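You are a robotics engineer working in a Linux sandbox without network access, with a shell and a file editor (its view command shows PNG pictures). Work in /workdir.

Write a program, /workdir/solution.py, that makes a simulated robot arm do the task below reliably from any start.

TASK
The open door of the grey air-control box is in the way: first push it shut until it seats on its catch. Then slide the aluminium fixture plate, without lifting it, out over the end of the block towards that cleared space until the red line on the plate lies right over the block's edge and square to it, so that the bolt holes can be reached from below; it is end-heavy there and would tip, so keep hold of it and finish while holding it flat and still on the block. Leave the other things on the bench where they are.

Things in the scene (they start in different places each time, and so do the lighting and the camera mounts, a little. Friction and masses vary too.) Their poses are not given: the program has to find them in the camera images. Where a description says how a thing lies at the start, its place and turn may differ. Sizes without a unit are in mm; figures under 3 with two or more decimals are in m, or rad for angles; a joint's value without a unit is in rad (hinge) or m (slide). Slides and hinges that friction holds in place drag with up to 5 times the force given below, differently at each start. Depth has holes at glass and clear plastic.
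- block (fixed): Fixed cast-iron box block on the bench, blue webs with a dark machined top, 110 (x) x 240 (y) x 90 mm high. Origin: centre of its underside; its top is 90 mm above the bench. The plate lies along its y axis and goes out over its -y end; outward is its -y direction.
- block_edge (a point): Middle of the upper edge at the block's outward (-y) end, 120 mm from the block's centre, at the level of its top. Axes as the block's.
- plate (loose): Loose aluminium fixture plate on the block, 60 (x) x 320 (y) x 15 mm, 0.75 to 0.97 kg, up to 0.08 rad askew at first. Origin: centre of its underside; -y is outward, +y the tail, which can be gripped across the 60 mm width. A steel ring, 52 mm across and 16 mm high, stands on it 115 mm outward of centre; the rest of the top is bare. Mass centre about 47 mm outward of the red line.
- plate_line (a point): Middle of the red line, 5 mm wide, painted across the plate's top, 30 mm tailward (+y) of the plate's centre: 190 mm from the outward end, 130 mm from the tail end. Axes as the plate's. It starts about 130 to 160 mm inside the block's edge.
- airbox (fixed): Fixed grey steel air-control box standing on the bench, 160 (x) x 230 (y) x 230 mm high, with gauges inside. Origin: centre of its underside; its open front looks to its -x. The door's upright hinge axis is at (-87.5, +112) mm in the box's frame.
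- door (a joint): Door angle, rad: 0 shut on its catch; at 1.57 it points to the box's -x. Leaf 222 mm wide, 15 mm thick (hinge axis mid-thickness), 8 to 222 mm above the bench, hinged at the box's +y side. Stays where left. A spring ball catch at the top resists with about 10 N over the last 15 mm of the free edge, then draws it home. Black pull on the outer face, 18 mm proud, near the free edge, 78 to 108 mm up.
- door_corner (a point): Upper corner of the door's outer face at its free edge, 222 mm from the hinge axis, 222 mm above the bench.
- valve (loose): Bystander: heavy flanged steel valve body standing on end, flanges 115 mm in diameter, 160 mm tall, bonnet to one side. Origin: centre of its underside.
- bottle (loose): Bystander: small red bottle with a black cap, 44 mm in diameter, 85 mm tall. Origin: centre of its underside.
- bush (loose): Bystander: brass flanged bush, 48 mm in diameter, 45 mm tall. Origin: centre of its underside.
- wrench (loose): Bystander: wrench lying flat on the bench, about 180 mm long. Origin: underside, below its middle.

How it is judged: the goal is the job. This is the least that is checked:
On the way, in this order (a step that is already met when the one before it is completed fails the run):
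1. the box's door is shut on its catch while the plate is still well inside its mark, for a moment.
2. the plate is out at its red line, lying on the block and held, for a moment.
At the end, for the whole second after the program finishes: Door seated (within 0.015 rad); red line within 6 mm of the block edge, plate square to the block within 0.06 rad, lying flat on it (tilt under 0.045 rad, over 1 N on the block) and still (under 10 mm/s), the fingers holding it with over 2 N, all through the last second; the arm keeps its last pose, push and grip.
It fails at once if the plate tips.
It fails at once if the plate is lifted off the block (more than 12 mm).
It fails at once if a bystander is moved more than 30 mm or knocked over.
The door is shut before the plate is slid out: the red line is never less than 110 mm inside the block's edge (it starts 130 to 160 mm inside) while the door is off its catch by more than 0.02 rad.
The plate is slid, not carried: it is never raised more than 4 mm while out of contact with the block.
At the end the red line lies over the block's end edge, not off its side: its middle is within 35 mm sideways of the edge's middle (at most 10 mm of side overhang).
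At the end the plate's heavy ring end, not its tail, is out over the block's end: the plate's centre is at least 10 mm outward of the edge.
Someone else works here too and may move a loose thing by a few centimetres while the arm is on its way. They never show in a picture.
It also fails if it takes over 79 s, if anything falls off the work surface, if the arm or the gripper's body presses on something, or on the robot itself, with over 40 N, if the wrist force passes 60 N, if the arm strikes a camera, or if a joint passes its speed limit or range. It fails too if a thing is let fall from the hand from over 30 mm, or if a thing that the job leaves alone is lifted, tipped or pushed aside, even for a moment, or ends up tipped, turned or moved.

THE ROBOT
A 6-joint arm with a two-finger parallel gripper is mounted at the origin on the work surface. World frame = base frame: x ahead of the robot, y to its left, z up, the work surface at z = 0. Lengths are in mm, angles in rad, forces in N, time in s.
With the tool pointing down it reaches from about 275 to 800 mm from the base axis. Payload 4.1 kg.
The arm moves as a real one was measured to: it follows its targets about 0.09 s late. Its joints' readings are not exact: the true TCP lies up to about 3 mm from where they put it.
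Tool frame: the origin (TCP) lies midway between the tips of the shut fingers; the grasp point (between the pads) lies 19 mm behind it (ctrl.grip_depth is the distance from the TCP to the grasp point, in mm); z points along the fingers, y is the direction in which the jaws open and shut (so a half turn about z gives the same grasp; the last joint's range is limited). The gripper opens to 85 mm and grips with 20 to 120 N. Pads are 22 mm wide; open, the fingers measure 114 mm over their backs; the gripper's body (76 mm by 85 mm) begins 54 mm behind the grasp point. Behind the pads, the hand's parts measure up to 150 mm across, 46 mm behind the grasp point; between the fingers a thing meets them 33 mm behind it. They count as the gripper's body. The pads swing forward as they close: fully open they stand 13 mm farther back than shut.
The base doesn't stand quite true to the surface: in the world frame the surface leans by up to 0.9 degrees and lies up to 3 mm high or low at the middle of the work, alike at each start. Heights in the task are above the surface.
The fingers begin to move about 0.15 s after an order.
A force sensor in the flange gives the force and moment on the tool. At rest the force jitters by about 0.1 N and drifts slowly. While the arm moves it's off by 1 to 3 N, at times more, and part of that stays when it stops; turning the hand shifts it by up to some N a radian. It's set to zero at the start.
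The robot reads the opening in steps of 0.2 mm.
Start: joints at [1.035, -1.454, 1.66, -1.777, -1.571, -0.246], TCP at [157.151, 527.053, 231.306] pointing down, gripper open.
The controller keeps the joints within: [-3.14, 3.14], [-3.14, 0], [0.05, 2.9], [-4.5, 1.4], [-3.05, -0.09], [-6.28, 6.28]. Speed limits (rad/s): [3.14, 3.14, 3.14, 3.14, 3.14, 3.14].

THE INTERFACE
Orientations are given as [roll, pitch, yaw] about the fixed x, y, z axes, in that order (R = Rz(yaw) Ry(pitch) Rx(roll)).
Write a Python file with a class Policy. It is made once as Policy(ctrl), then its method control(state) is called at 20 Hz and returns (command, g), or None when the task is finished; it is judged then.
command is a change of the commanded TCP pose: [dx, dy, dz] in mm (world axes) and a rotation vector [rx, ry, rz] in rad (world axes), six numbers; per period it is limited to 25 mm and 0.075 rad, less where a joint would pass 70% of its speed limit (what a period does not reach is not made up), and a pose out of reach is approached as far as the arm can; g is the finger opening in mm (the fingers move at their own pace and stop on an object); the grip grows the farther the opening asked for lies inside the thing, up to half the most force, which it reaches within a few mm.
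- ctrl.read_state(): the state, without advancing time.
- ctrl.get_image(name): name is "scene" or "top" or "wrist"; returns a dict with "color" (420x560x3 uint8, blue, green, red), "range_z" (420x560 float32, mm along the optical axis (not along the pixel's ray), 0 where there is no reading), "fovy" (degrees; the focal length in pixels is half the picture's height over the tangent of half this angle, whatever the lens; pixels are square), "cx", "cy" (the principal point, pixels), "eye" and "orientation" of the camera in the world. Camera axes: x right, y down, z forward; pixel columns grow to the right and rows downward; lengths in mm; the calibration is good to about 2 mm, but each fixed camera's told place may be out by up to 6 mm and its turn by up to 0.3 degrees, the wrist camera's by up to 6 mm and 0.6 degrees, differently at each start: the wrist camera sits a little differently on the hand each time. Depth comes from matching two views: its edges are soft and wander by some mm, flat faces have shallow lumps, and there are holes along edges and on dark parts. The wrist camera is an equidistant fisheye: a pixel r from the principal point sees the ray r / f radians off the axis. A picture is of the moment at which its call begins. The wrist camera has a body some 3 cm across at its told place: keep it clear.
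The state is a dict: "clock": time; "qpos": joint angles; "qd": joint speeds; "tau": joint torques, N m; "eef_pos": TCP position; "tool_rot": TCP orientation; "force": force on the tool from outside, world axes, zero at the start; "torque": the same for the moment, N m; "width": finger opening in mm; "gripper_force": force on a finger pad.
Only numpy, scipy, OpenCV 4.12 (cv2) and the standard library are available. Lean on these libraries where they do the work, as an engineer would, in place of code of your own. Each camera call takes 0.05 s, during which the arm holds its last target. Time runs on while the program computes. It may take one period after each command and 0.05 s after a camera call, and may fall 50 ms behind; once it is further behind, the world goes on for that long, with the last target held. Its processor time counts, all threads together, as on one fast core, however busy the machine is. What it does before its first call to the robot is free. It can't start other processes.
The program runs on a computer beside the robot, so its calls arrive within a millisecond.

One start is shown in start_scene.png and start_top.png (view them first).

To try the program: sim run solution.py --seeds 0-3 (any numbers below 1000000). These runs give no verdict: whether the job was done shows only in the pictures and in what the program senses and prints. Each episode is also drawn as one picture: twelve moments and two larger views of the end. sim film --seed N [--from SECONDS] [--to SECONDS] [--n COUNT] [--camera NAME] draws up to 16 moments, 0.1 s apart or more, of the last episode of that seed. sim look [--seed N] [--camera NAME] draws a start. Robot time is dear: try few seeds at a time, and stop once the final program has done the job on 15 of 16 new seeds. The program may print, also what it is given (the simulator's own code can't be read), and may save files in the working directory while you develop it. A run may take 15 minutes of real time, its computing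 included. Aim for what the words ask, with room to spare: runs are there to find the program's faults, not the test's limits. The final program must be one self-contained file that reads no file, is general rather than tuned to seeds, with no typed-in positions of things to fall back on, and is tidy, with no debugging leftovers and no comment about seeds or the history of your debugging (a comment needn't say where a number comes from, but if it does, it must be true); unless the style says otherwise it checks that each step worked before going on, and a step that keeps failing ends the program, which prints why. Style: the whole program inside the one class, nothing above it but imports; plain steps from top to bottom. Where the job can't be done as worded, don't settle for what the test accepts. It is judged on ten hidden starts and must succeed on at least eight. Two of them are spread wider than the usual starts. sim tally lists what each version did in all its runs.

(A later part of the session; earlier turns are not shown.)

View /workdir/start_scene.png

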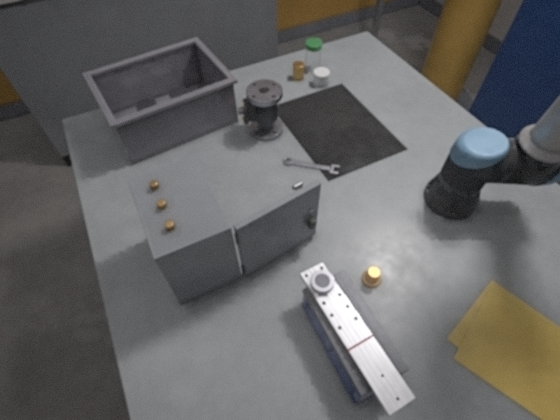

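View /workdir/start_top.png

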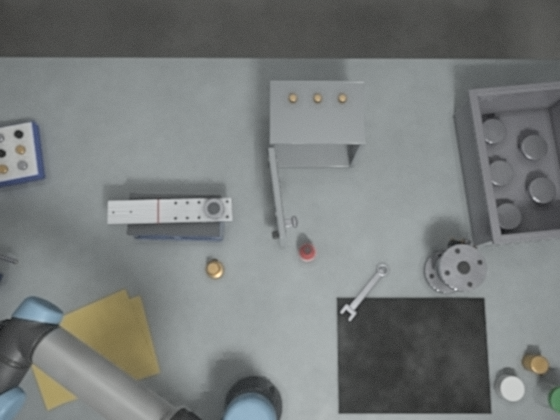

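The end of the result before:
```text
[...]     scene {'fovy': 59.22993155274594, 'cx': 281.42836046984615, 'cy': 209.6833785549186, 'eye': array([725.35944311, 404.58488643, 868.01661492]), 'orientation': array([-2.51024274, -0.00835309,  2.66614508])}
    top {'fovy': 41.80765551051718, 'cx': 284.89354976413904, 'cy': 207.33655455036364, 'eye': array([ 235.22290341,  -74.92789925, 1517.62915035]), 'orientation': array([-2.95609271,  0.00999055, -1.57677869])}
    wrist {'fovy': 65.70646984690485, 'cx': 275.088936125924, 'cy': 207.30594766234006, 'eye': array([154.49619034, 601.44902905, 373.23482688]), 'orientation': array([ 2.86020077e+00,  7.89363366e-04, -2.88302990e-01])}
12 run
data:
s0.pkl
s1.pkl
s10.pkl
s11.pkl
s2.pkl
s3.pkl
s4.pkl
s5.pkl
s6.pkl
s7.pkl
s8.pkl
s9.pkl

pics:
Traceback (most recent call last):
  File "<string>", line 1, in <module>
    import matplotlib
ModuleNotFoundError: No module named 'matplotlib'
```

```bash
cd /workdir; cat > mont.py <<'E'
import pickle,cv2,numpy as np
D=[pickle.load(open(f'data/s{k}.pkl','rb')) for k in range(12)]
for n in('top','scene'):
    cv2.imwrite(f'm_{n}.png',np.vstack([np.hstack([D[r*3+c][n]['color'] for c in range(3)]) for r in range(4)]))
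d=D[1]
from scipy.spatial.transform import Rotation as R
out=[]
for n in('top','scene','wrist'):
    im=d[n];z=im['range_z'];f=210/np.tan(np.radians(im['fovy']/2))
    v,u=np.mgrid[:420,:560];x=(u-im['cx'])/f;y=(v-im['cy'])/f
    if n=='wrist':
        r=np.hypot(x,y);k=np.tan(r)/r;x=x*k;y=y*k
    P=np.stack([x*z,y*z,z],-1)@R.from_euler('xyz',im['orientation']).as_matrix().T+im['eye']
    h=cv2.applyColorMap(np.clip((P[...,2]+20),0,255).astype('uint8'),cv2.COLORMAP_TURBO);h[z==0]=0
    out.append(np.vstack([im['color'],h]))
cv2.imwrite('m_d.png',np.hstack(out))
E
python3 mont.py
```

View /workdir/m_top.png

View /workdir/m_scene.png

View /workdir/m_d.png

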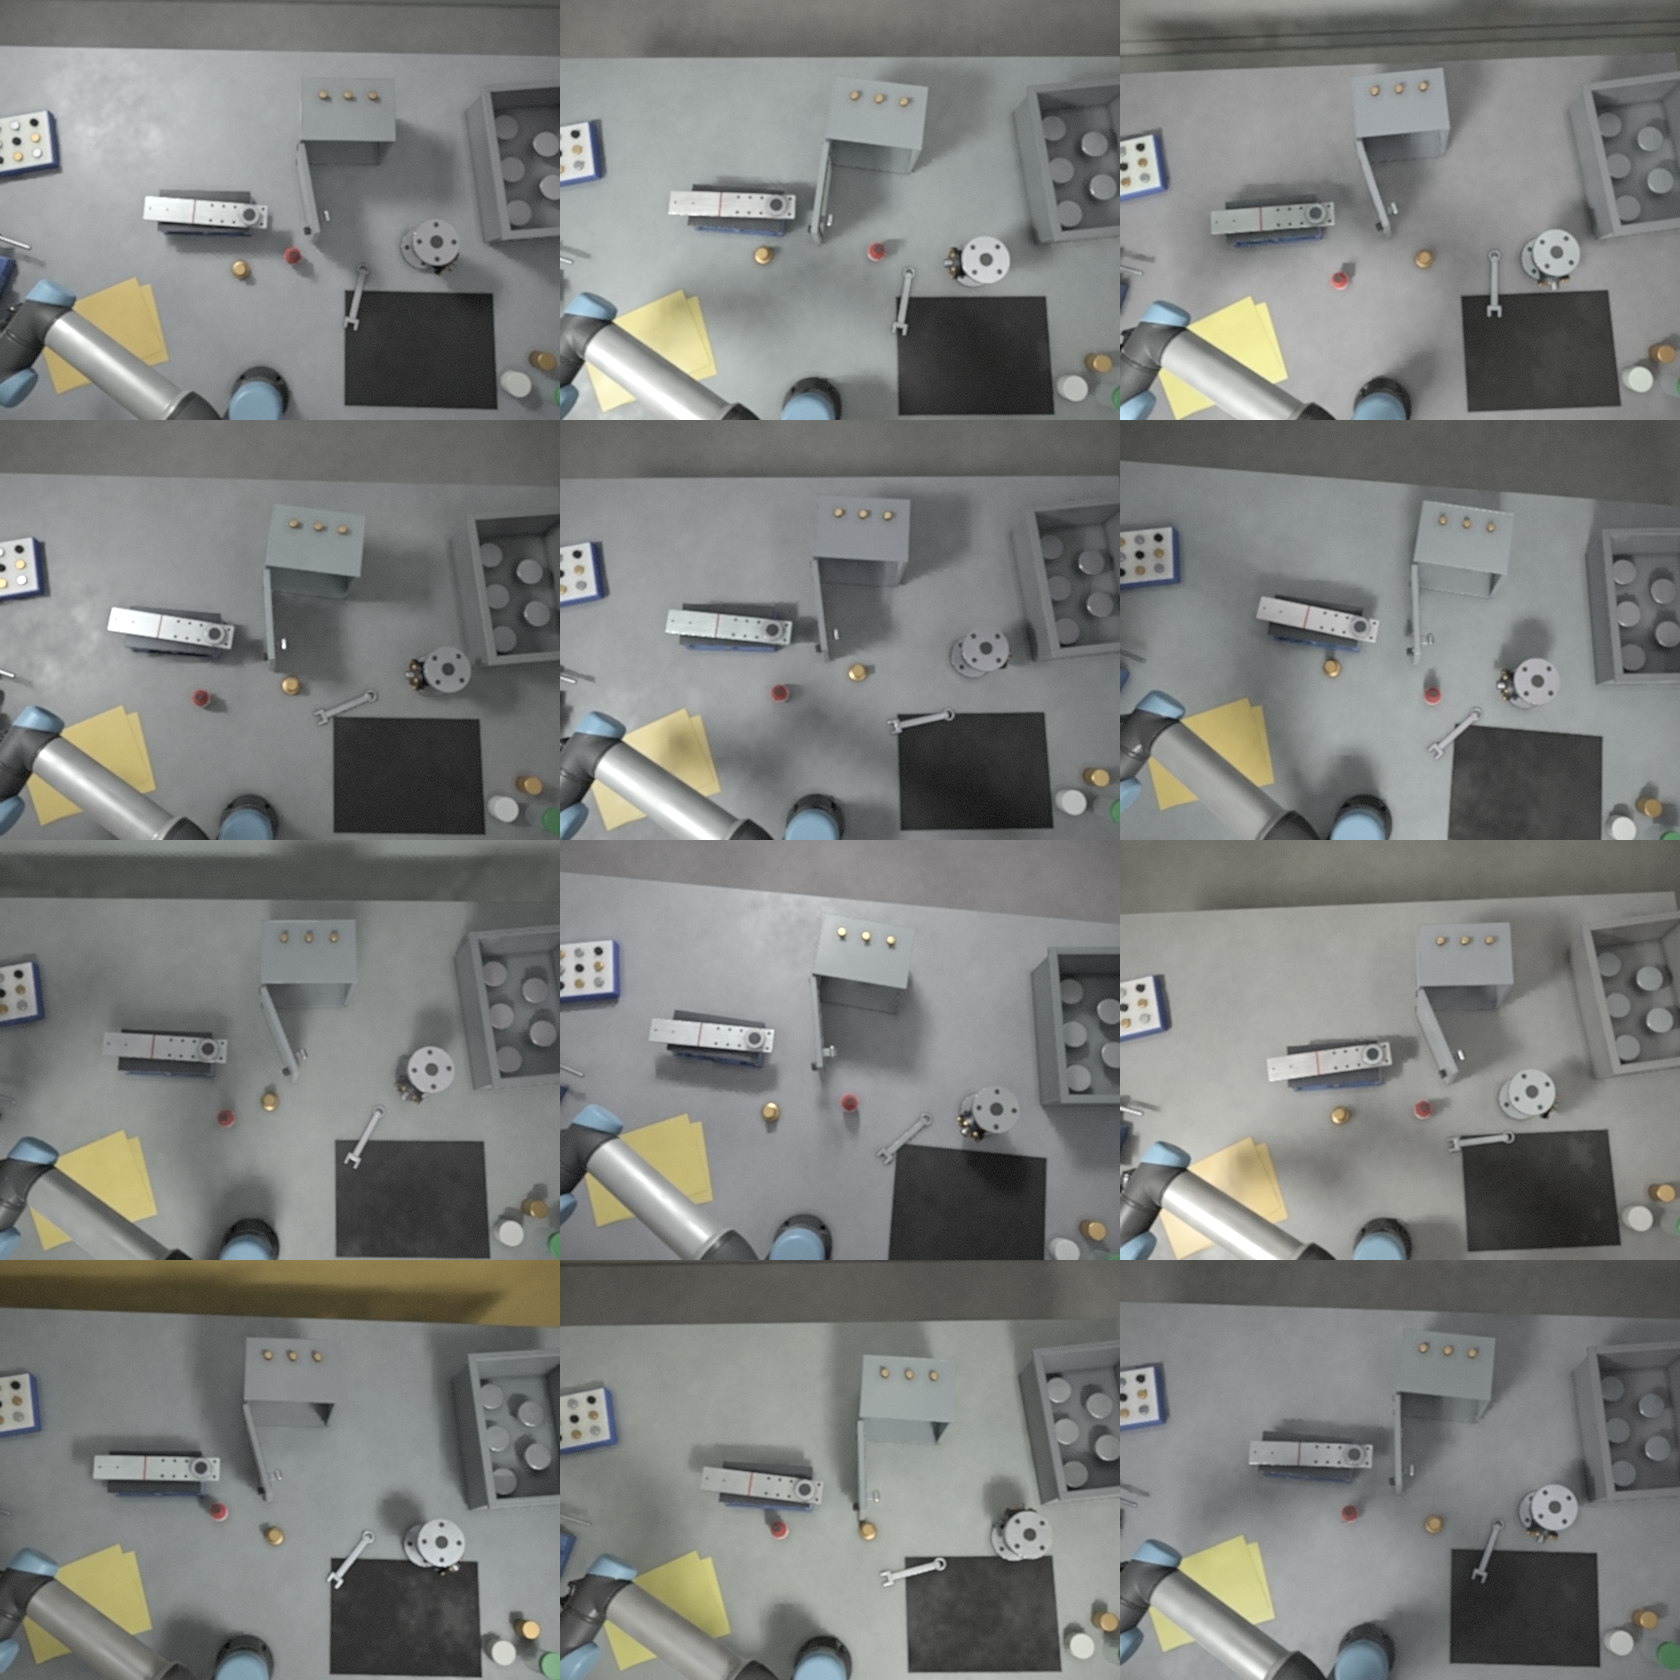

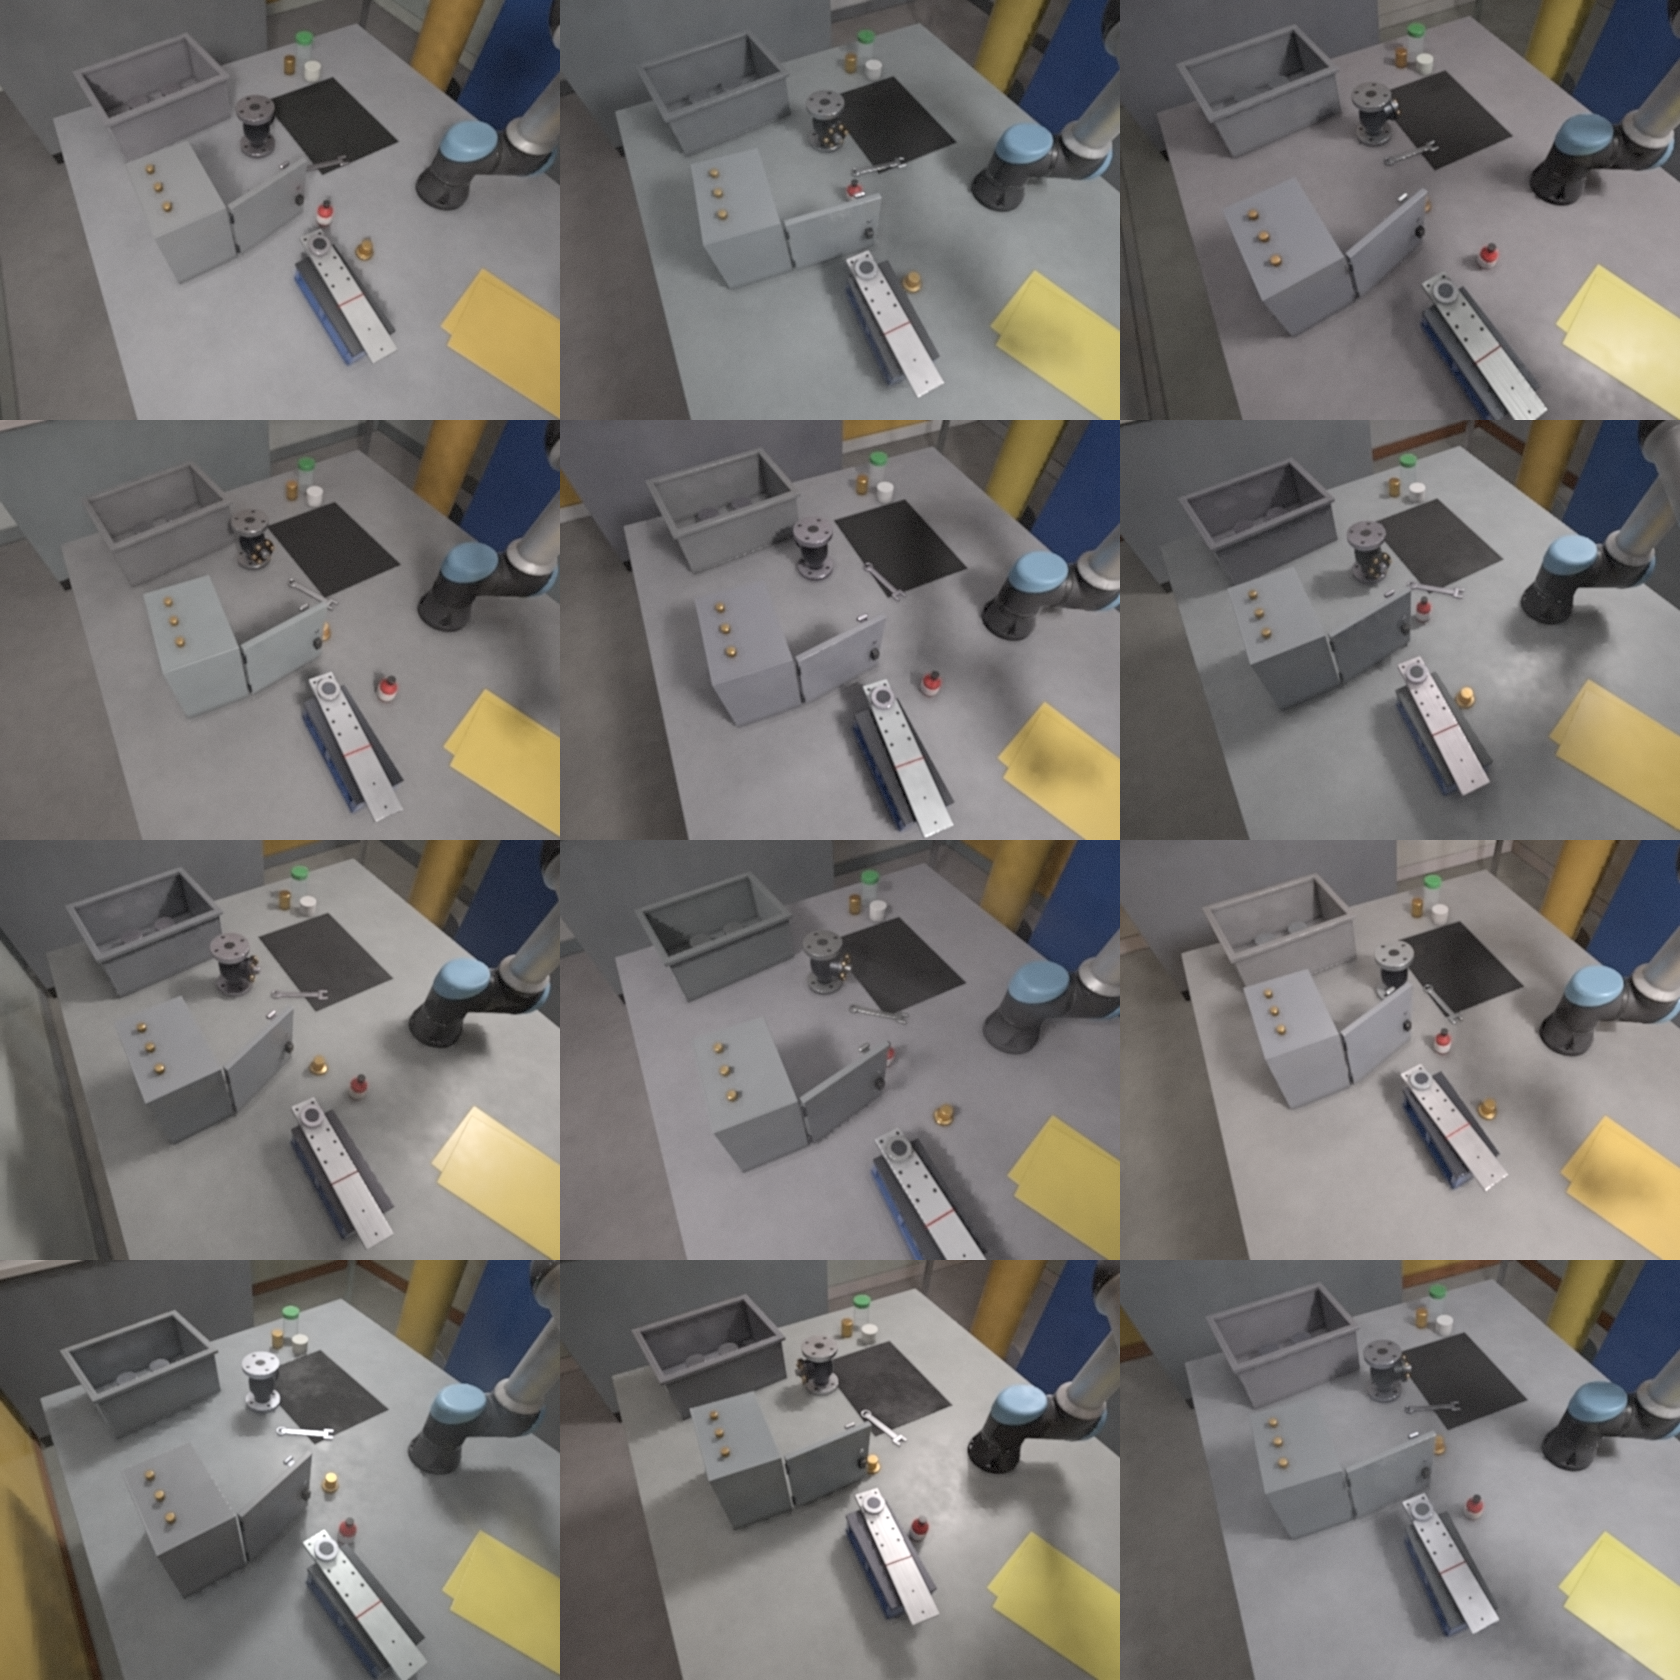

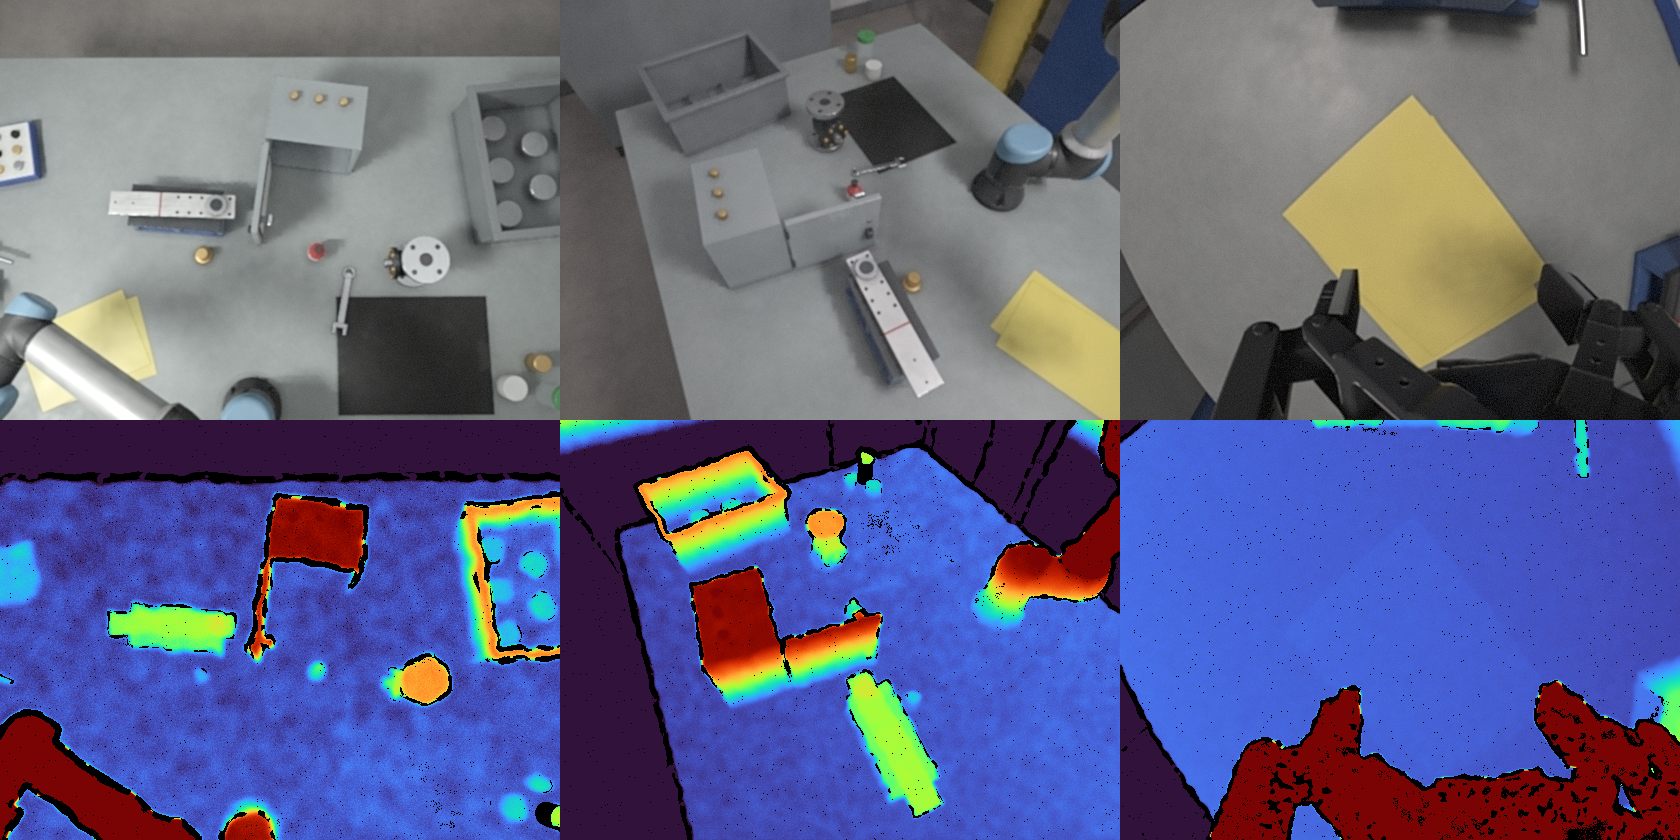

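```bash
cd /workdir; cat > coarse.py <<'E'
import pickle,cv2,numpy as np
from scipy.spatial.transform import Rotation as R
def cloud(im,fish=False):
    z=im['range_z'];f=210/np.tan(np.radians(im['fovy']/2))
    v,u=np.mgrid[:420,:560];x=(u-im['cx'])/f;y=(v-im['cy'])/f
    if fish:
        r=np.hypot(x,y);k=np.tan(r)/r;x=x*k;y=y*k
    P=np.stack([x*z,y*z,z],-1)@R.from_euler('xyz',im['orientation']).as_matrix().T+im['eye']
    P[z==0]=np.nan
    return P
if __name__=='__main__':
  rows=[]
  for k in range(12):
    d=pickle.load(open(f'data/s{k}.pkl','rb'))
    pan=np.zeros((500,500,3),'uint8')
    for n,col in(('top',(0,255,0)),('scene',(0,0,255))):
        P=cloud(d[n]);q=P[::4,::4].reshape(-1,3);q=q[np.abs(q[:,2])<30]
        A=np.c_[q[:,:2],np.ones(len(q))];m=np.ones(len(q),bool)
        for t in(15,8,6,5):
            c=np.linalg.lstsq(A[m],q[m,2],rcond=None)[0];m=abs(A@c-q[:,2])<t
        h=P[...,2]-P[...,:2]@c[:2]-c[2]
        print(k,n,c.round(4),np.std((A@c-q[:,2])[m]).round(2))
        for lo,hi in((215,245),(72,130)):
            mk=((h>lo)&(h<hi)).astype('uint8');mk=cv2.morphologyEx(mk,cv2.MORPH_CLOSE,np.ones((3,3)));mk=cv2.morphologyEx(mk,cv2.MORPH_OPEN,cv2.getStructuringElement(cv2.MORPH_ELLIPSE,(13,13)))
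            N,L=cv2.connectedComponents(mk)
            if n=='top':
              for i in range(1,N):
                p=P[(L==i)&(h>lo)&(h<hi)];r=cv2.minAreaRect(p[:,:2].astype('float32'))
                print('    ',lo,len(p),np.round(r[0]),np.round(r[1]),round(r[2],1))
        p=P[(h>120)&(h<210)];u=((400-p[:,1])/2).astype(int);v=((1000-p[:,0])/2).astype(int);o=(u>=0)&(u<500)&(v>=0)&(v<500)
        pan[v[o],u[o]]|=np.array(col,'uint8')
        if n=='top':
            p=P[(h>215)&(h<245)];u=((400-p[:,1])/2).astype(int);v=((1000-p[:,0])/2).astype(int);o=(u>=0)&(u<500)&(v>=0)&(v<500)
            pan[v[o],u[o]]|=np.array((255,100,0),'uint8')
    rows.append(pan[50:400,50:450])
  cv2.imwrite('m.png',np.vstack([np.hstack(rows[i*4:i*4+4]) for i in range(3)]))
E
python3 coarse.py
```

View /workdir/m.png

```text
0 top [-0.0095 -0.0063  4.0782] 2.67
     215 4974 [ 716. -207.] [231. 152.] 87.3
     215 1087 [18. -1.] [66. 99.] 0.9
     72 4022 [475. 154.] [110. 317.] 2.3
0 scene [-0.0067 -0.0048 -0.1622] 2.22
1 top [-9.200e-03 -2.100e-03  6.256e+00] 2.7
     215 4841 [ 721. -162.] [220. 153.] 81.3
     215 554 [35.  3.] [89. 39.] 89.1
     72 4134 [513. 210.] [323. 110.] 84.6
     72 152 [ 361. -359.] [34. 23.] 23.1
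     72 138 [  39. -733.] [25. 45.] 83.8
1 scene [-1.2400e-02  4.0000e-04  9.9961e+00] 2.24
2 top [-0.0105  0.0012  0.5562] 2.69
     215 4733 [754. -64.] [159. 225.] 2.5
     215 513 [24.  9.] [93. 40.] 86.8
     72 95 [ 810. -821.] [41. 18.] 68.5
     72 3968 [496. 285.] [107. 321.] 3.3
2 scene [-7.100e-03  3.000e-04  7.585e-01] 2.21
3 top [-4.6000e-03 -3.5000e-03  9.7137e+00] 2.72
     215 4564 [ 710. -151.] [217. 154.] 83.1
     215 574 [32.  9.] [95. 46.] 89.8
     72 4101 [501. 217.] [318. 110.] 86.2
     72 269 [ 388. -420.] [57. 33.] 20.5
     72 393 [  34. -746.] [55. 57.] 85.5
3 scene [-8.0000e-03  2.3000e-03 -2.6932e+00] 2.27
4 top [-0.0074 -0.0039 -2.4408] 2.71
     215 4816 [ 730. -127.] [222. 159.] 83.9
     215 866 [27.  5.] [98. 50.] 88.0
     72 4052 [513. 224.] [320. 113.] 87.5
     72 190 [  30. -738.] [28. 50.] 81.9
4 scene [-1.0200e-02 -4.9000e-03  7.8797e+00] 2.23
5 top [-0.0103 -0.0041  2.4743] 2.69
     215 4714 [ 724. -192.] [221. 156.] 86.0
     215 704 [20.  6.] [46. 96.] 3.8
     72 3903 [510. 169.] [317. 111.] 87.0
     72 141 [  44. -750.] [15. 56.] 7.0
5 scene [-1.1000e-02 -1.7000e-03  7.7926e+00] 2.2
6 top [-0.0092 -0.0074  0.4931] 2.68
     215 4754 [ 732. -140.] [150. 224.] 3.5
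     215 511 [30.  3.] [37. 93.] 1.0
     72 3942 [501. 231.] [323. 106.] 88.5
     72 287 [ 406. -399.] [53. 28.] 26.1
     72 284 [  29. -751.] [41. 62.] 86.6
6 scene [-0.0061 -0.003   0.0287] 2.19
7 top [-0.0053 -0.0047 -3.6478] 2.69
     215 4932 [732. -82.] [220. 157.] 84.5
     215 793 [22.  1.] [48. 99.] 5.8
     72 3846 [506. 292.] [322. 109.] 87.9
     72 237 [ 342. -391.] [52. 23.] 18.6
7 scene [-1.12000e-02 -1.80000e-03  1.00908e+01] 2.2
8 top [-8.2000e-03 -4.2000e-03  5.9482e+00] 2.73
     215 4668 [ 721. -233.] [222. 151.] 89.9
     215 617 [40.  1.] [89. 49.] 87.3
     72 129 [ 806. -835.] [43. 19.] 33.6
     72 4073 [486. 129.] [112. 320.] 2.4
8 scene [-6.5000e-03  1.0000e-03  3.1854e+00] 2.18
9 top [-9.5000e-03 -3.6000e-03  7.7585e+00] 2.68
     215 4836 [ 727. -100.] [218. 153.] 89.4
     215 716 [30.  1.] [ 47. 100.] 0.9
     72 4224 [491. 242.] [115. 310.] 0.9
     72 484 [  33. -751.] [56. 64.] 69.9
9 scene [-0.005  -0.0063  2.4087] 2.2
10 top [-0.0116 -0.0049  3.4102] 2.7
     215 4797 [ 680. -218.] [221. 155.] 84.4
     215 785 [24.  2.] [103.  54.] 89.5
     72 4132 [464. 159.] [324. 112.] 87.0
10 scene [-1.0900e-02 -4.0000e-03  4.7837e+00] 2.22
11 top [-0.0099  0.0006 -0.046 ] 2.71
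     215 4849 [ 729. -177.] [223. 154.] 85.7
     215 1139 [15.  7.] [ 69. 106.] 1.2
     72 3937 [514. 167.] [320. 110.] 85.8
     72 509 [  26. -755.] [63. 68.] 0.4
11 scene [-5.3000e-03 -6.0000e-04  6.1864e+00] 2.18
```

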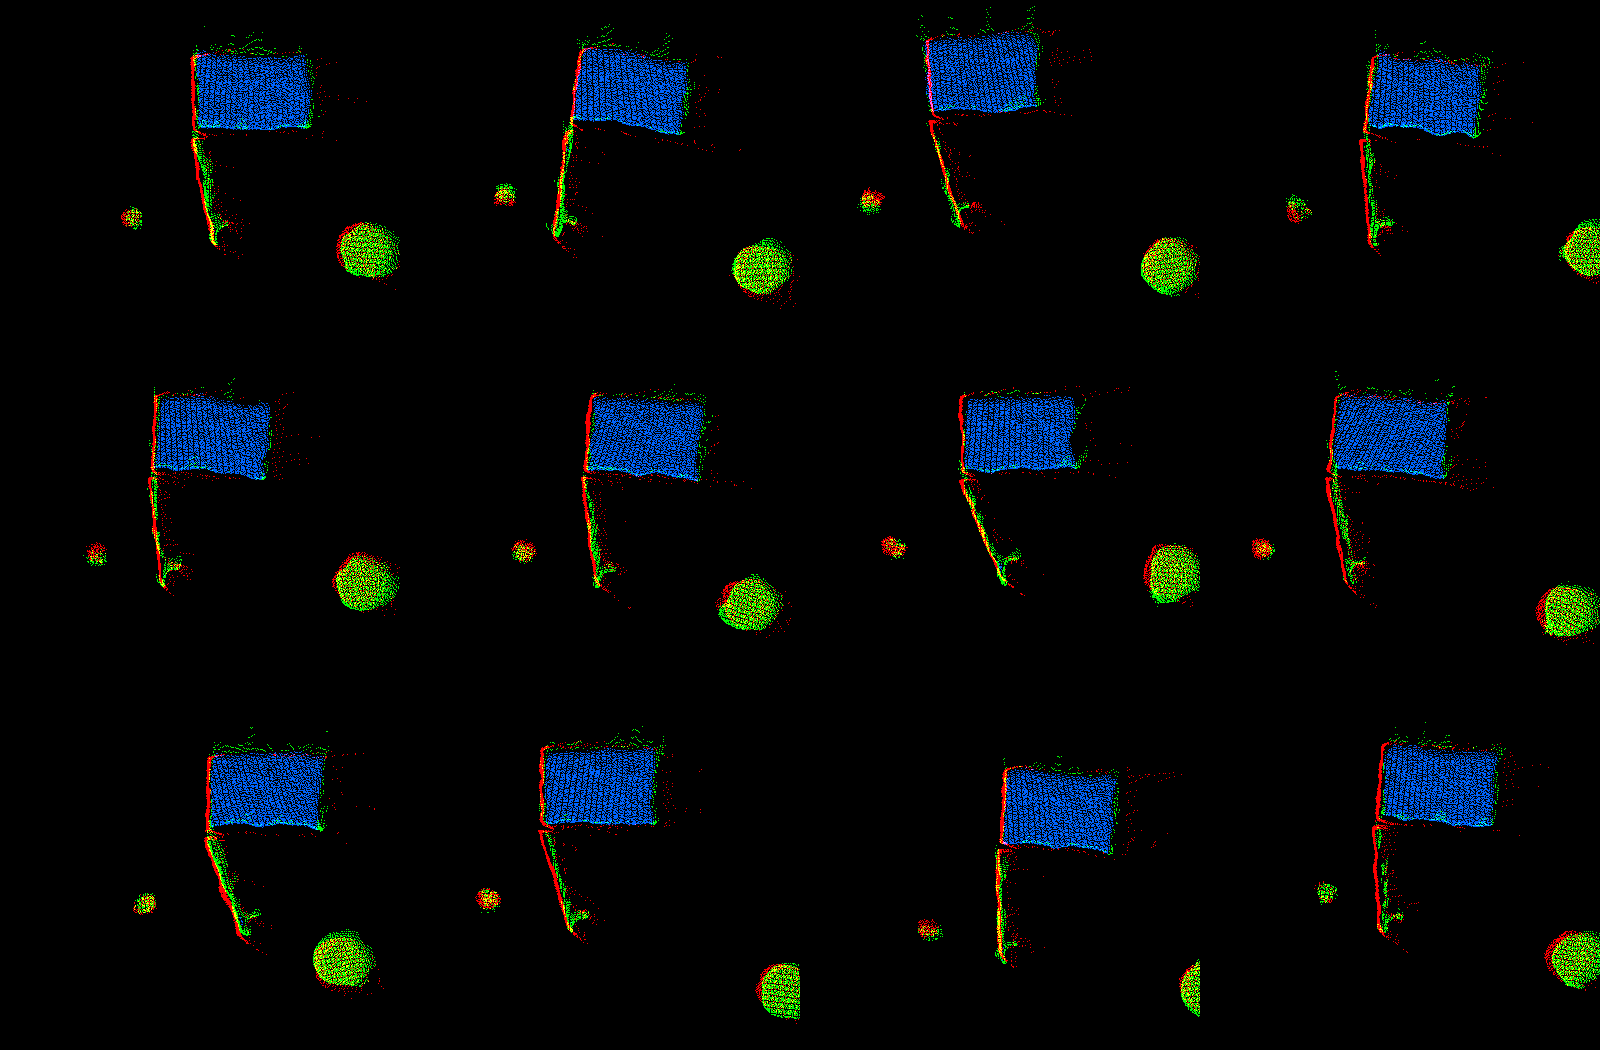

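```bash
cd /workdir; mkdir -p d2; cat > explore.py <<'E'
import cv2, pickle, os
import numpy as np
from scipy.spatial.transform import Rotation
class Policy:
    def __init__(self, ctrl):
        self.ctrl=ctrl; self.steps=self.job(); self.log=[]; self.shots={}; self.tag=''
    def control(self,state):
        self.state=state
        self.log.append((self.tag,state))
        r=next(self.steps,None)
        if r is None:
            pickle.dump((self.shots,self.log),open('/workdir/d2/%d.pkl'%self.key,'wb'));print('key',self.key)
        return r
    def unit(self,a): return np.array([np.cos(a),np.sin(a)])
    def look(self,name,tag=None):
        im=self.ctrl.get_image(name); self.shots[tag or name]=im; im['state']=self.state
        z=im['range_z'];f=210/np.tan(np.radians(im['fovy']/2))
        v,u=np.mgrid[:420,:560];x=(u-im['cx'])/f;y=(v-im['cy'])/f
        if name=='wrist':
            r=np.hypot(x,y);k=np.tan(r)/r;x=x*k;y=y*k
        P=np.stack([x*z,y*z,z],-1)@Rotation.from_euler('xyz',im['orientation']).as_matrix().T+im['eye']
        P[z==0]=np.nan
        return P
    def step(self,pose):
        d=np.asarray(pose,float)-self.cmd; self.cmd=self.cmd+d
        return [d[0],d[1],d[2],0,0,d[3]],self.g
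    def move(self,pose,v=300,w=1.0,settle=6):
        a=self.cmd.copy();b=np.array(pose,float)
        T=max(1.5*np.linalg.norm((b-a)[:3])/v,1.5*abs(b[3]-a[3])/w,.3);n=int(np.ceil(T*20))
        for i in range(1,n+1):
            s=i/n;yield self.step(a+(b-a)*s*s*(3-2*s))
        for i in range(settle): yield self.step(b)
        print(self.tag,'t',self.state['clock'],'err',(self.state['eef_pos']-b[:3]).round(2),round(self.state['tool_rot'][2]-b[3],4),self.state['force'].round(1))
    def job(self):
        self.cmd=np.r_[self.state['eef_pos'],self.state['tool_rot'][2]];self.g=0
        P=self.look('top');S=self.look('scene');self.key=int(self.shots['top']['eye'][2]*100)%10000
        q=P[::4,::4].reshape(-1,3);q=q[np.abs(q[:,2])<30]
        A=np.c_[q[:,:2],np.ones(len(q))];m=np.ones(len(q),bool)
        for t in(15,8,6,5):
            c=np.linalg.lstsq(A[m],q[m,2],rcond=None)[0];m=abs(A@c-q[:,2])<t
        h=P[...,2]-P[...,:2]@c[:2]-c[2]
        zb=lambda p:p@c[:2]+c[2]
        def rect(lo,hi,size):
            band=(h>lo)&(h<hi)
            mk=cv2.morphologyEx(band.astype('uint8'),cv2.MORPH_CLOSE,np.ones((3,3)));mk=cv2.morphologyEx(mk,cv2.MORPH_OPEN,cv2.getStructuringElement(cv2.MORPH_ELLIPSE,(13,13)))
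            N,L=cv2.connectedComponents(mk);o=[]
            for i in range(1,N):
                ce,(a,b),t=cv2.minAreaRect(P[(L==i)&band][:,:2].astype('float32'))
                t=np.radians(t)+(np.pi/2 if a>b else 0)
                o.append((abs(min(a,b)-size[0])+abs(max(a,b)-size[1]),np.array(ce),(t+np.pi/2)%np.pi-np.pi/2))
            return min(o,key=lambda e:e[0])[1:]
        box,by=rect(215,245,(160,230));blk,ky=rect(72,130,(110,320))
        hinge=box-87.5*self.unit(by)+112*self.unit(by+np.pi/2)
        p=np.vstack([X[(h2>130)&(h2<215)] for X in(P,S) for h2 in [X[...,2]-zb(X[...,:2])]])[:,:2]-hinge
        r=np.hypot(*p.T);a=(by-np.pi/2-np.arctan2(p[:,1],p[:,0]))%(2*np.pi)
        a=a[(r>60)&(r<200)&(a>.2)&(a<2.4)];ang=np.median(a);print('box',box,by,'door',ang,'blk',blk,ky)
        def dp(a,gap,z,r=175):
            y=by-a;xy=hinge+r*self.unit(y-np.pi/2)-(18.5+gap)*self.unit(y)
            return [*xy,zb(xy)+z,y]
        yield from self.move(self.cmd+[0,0,70,0],settle=0)
        self.tag='hover'
        yield from self.move(dp(ang,100,300,140))
        self.look('wrist','door0')
        yield from self.move(dp(ang,30,300),settle=0)
        yield from self.move(dp(ang,30,192))
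        self.look('wrist','door1')
        self.tag='push'
        yield from self.move(dp(ang,0,192),v=60,settle=0)
        a=ang;f0=self.state['force']
        while a>-.12:
            a-=(.4 if a>.2 else .06)/20
            yield self.step(dp(a,0,192))
            if np.linalg.norm(self.state['force']-f0)>27:break
        print('stop',a)
        for i in range(6):yield self.step(self.cmd)
        self.look('wrist','door2')
        self.tag='back'
        yield from self.move(dp(0,40,192),v=100,settle=0)
        yield from self.move(dp(0,60,290,112))
        self.look('wrist','door3')
        yield from self.move(dp(0,120,290,112))
        self.look('wrist','door4')
        self.g=85
        o=self.unit(ky-np.pi/2)
        for i,(s,z) in enumerate([(0,290),(-60,200),(-130,140)]):
            self.tag='plate'
            yield from self.move([*(blk+o*s),zb(blk)+z,ky-np.pi/2])
            self.look('wrist','plate%d'%i)
E
sim run explore.py --seeds 0-3
```

```text
seed 0: ran (21.65 s)
  peaks (forces smoothed over 0.04 s; joint_speed as a share of its limit): {'wrist_N': 37.97, 'joint_speed': 0.45}
  printed:
    box [ 722.96838379 -159.86805725] -0.13432864696110602 door 1.5681198622144201 blk [514.20178223 208.71452332] -0.06853818170789783
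     t 0.45 err [  0.18   0.34 -10.43] 0.0 [-0.1 -0.   2.5]
    hover t 5.25 err [-0.    0.02  0.01] -0.0 [ -2.1 -11.   -0.5]
    hover t 5.7 err [5.45 7.84 0.05] -0.0003 [ -2.5 -12.9  -0.3]
    hover t 6.55 err [-0.01  0.02 -0.01] -0.0 [ -1.2 -10.6   0.3]
    push t 7.4 err [ 0.13  1.02 -0.  ] -0.0002 [ -1.3 -11.2  -0.1]
    stop 0.03511986221441887
    back t 14.3 err [ 2.35 -0.24  0.07] -0.0026 [ 3.8 -5.2 -0.1]
    back t 15.2 err [0.   0.03 0.03] 0.0 [ 3.7 -5.8 -0.2]
    back t 15.9 err [-0.02  0.01  0.06] -0.0 [ 4.9 -4.9 -0.4]
    plate t 18.55 err [-0.    0.02 -0.  ] 0.0 [ -0.8 -11.7  -0.1]
    plate t 19.45 err [-0.01  0.04 -0.02] 0.0001 [ -1.4 -10.7  -0.1]
    plate t 20.3 err [-0.02  0.03 -0.03] 0.0 [ -1.1 -10.6   0.2]
    key 8594
seed 1: ran (21.4 s)
  peaks (forces smoothed over 0.04 s; joint_speed as a share of its limit): {'wrist_N': 35.9, 'joint_speed': 0.45}
  printed:
    box [752.27142334 -63.66674042] 0.04509740813885932 door 1.2989449876459582 blk [496.77947998 282.9977417 ] 0.07875587360555603
     t 0.45 err [  0.19   0.33 -10.45] 0.0 [0.  0.6 2.9]
    hover t 4.6 err [ 0.01 -0.01  0.01] -0.0 [-6.2  4.9 -0.7]
    hover t 5.05 err [1.53 9.4  0.02] -0.0005 [-6.7  2.5  0. ]
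    hover t 5.9 err [ 0.   -0.01 -0.01] -0.0 [-5.7  4.4  0.5]
    push t 6.75 err [-0.32  0.97 -0.  ] -0.0001 [-5.4  4.5  0.1]
    stop -0.011055012354042808
    back t 14.0 err [2.15 0.08 0.06] 0.0005 [-4.1  0.1  0.2]
    back t 14.9 err [0.01 0.02 0.06] -0.0 [-3.9  0.5 -0.1]
    back t 15.6 err [-0.   -0.01  0.06] -0.0 [-3.6 -0.2 -0. ]
    plate t 18.3 err [-0.    0.   -0.01] 0.0 [-5.1  4.8  0. ]
    plate t 19.2 err [-0.01  0.01 -0.03] 0.0 [-5.1  4.5  0.3]
    plate t 20.05 err [-0.01  0.   -0.03] 0.0001 [-5.3  4.7 -0.1]
    key 710
seed 2: ran (21.35 s)
  peaks (forces smoothed over 0.04 s; joint_speed as a share of its limit): {'wrist_N': 37.88, 'joint_speed': 0.46}
  printed:
    box [ 707.83966064 -150.42388916] -0.08087487598352627 door 1.4650535347810711 blk [502.8961792  218.15556335] -0.062647269376642
     t 0.5 err [ 0.17  0.29 -8.23] 0.0 [-0.2 -0.7  1.9]
    hover t 5.05 err [0.01 0.   0.01] 0.0 [-2.1  0.7  0. ]
    hover t 5.5 err [4.18 8.58 0.01] -0.0004 [-4.3 -1.6 -0.1]
    hover t 6.35 err [0.01 0.   0.  ] 0.0 [-2.1  0.4  0.3]
    push t 7.2 err [0.   1.01 0.02] -0.0002 [-3.2  0.5  0.4]
    stop 0.026053534781069983
    back t 13.95 err [ 2.47 -0.16  0.06] -0.0019 [-2.  -0.8 -0.2]
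    back t 14.85 err [0.02 0.02 0.04] 0.0 [-1.2 -1.2 -0.5]
    back t 15.55 err [0.   0.01 0.07] -0.0 [-0.9 -0.5  0.7]
    plate t 18.25 err [0.02 0.01 0.02] 0.0 [-2.1  0.5  0.6]
    plate t 19.15 err [ 0.01  0.01 -0.01] 0.0 [-2.9  0.9  0.1]
    plate t 20.0 err [-0.    0.01 -0.04] 0.0 [-2.1  0.8 -0.4]
    key 1228
seed 3: ran (21.75 s)
  peaks (forces smoothed over 0.04 s; joint_speed as a share of its limit): {'wrist_N': 36.99, 'joint_speed': 0.45}
  printed:
    box [ 717.27990723 -206.77757263] -0.030829951201248207 door 1.4107931624135277 blk [475.2628479  151.60766602] 0.00170352805186047
     t 0.45 err [  0.21   0.32 -10.45] -0.0 [-0.7 -0.4  1.4]
    hover t 4.85 err [ 0.   -0.01 -0.  ] -0.0 [-1.8 -1.6 -0.6]
    hover t 5.3 err [ 3.25  8.97 -0.09] -0.0004 [-1.6 -4.2 -1. ]
    hover t 6.15 err [-0.    0.   -0.01] -0.0 [-1.3 -1.5 -0.9]
    push t 7.0 err [-0.12  1.   -0.01] -0.0001 [-1.3 -2.5 -0.4]
    stop -0.007206837586473435
    back t 14.35 err [ 2.1  -0.09  0.05] 0.0003 [ 0.2 -1.9 -1. ]
    back t 15.25 err [0.01 0.01 0.03] 0.0 [-0.1 -2.1 -0.8]
    back t 15.95 err [-0.01 -0.02  0.07] -0.0001 [ 1.  -1.9 -0.3]
    plate t 18.65 err [ 0.01 -0.01  0.01] 0.0 [-0.6 -3.  -1.1]
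    plate t 19.55 err [-0.    0.02 -0.04] 0.0 [-1.2 -2.5 -0.5]
    plate t 20.4 err [-0.02  0.02 -0.03] 0.0001 [-2.  -2.3 -0.5]
    key 1314
seed 0 drawn, picture: /workdir/pics/film_16_0.png
seed 1 drawn, picture: /workdir/pics/film_16_1.png
seed 2 drawn, picture: /workdir/pics/film_16_2.png
seed 3 drawn, picture: /workdir/pics/film_16_3.png
4 run
```

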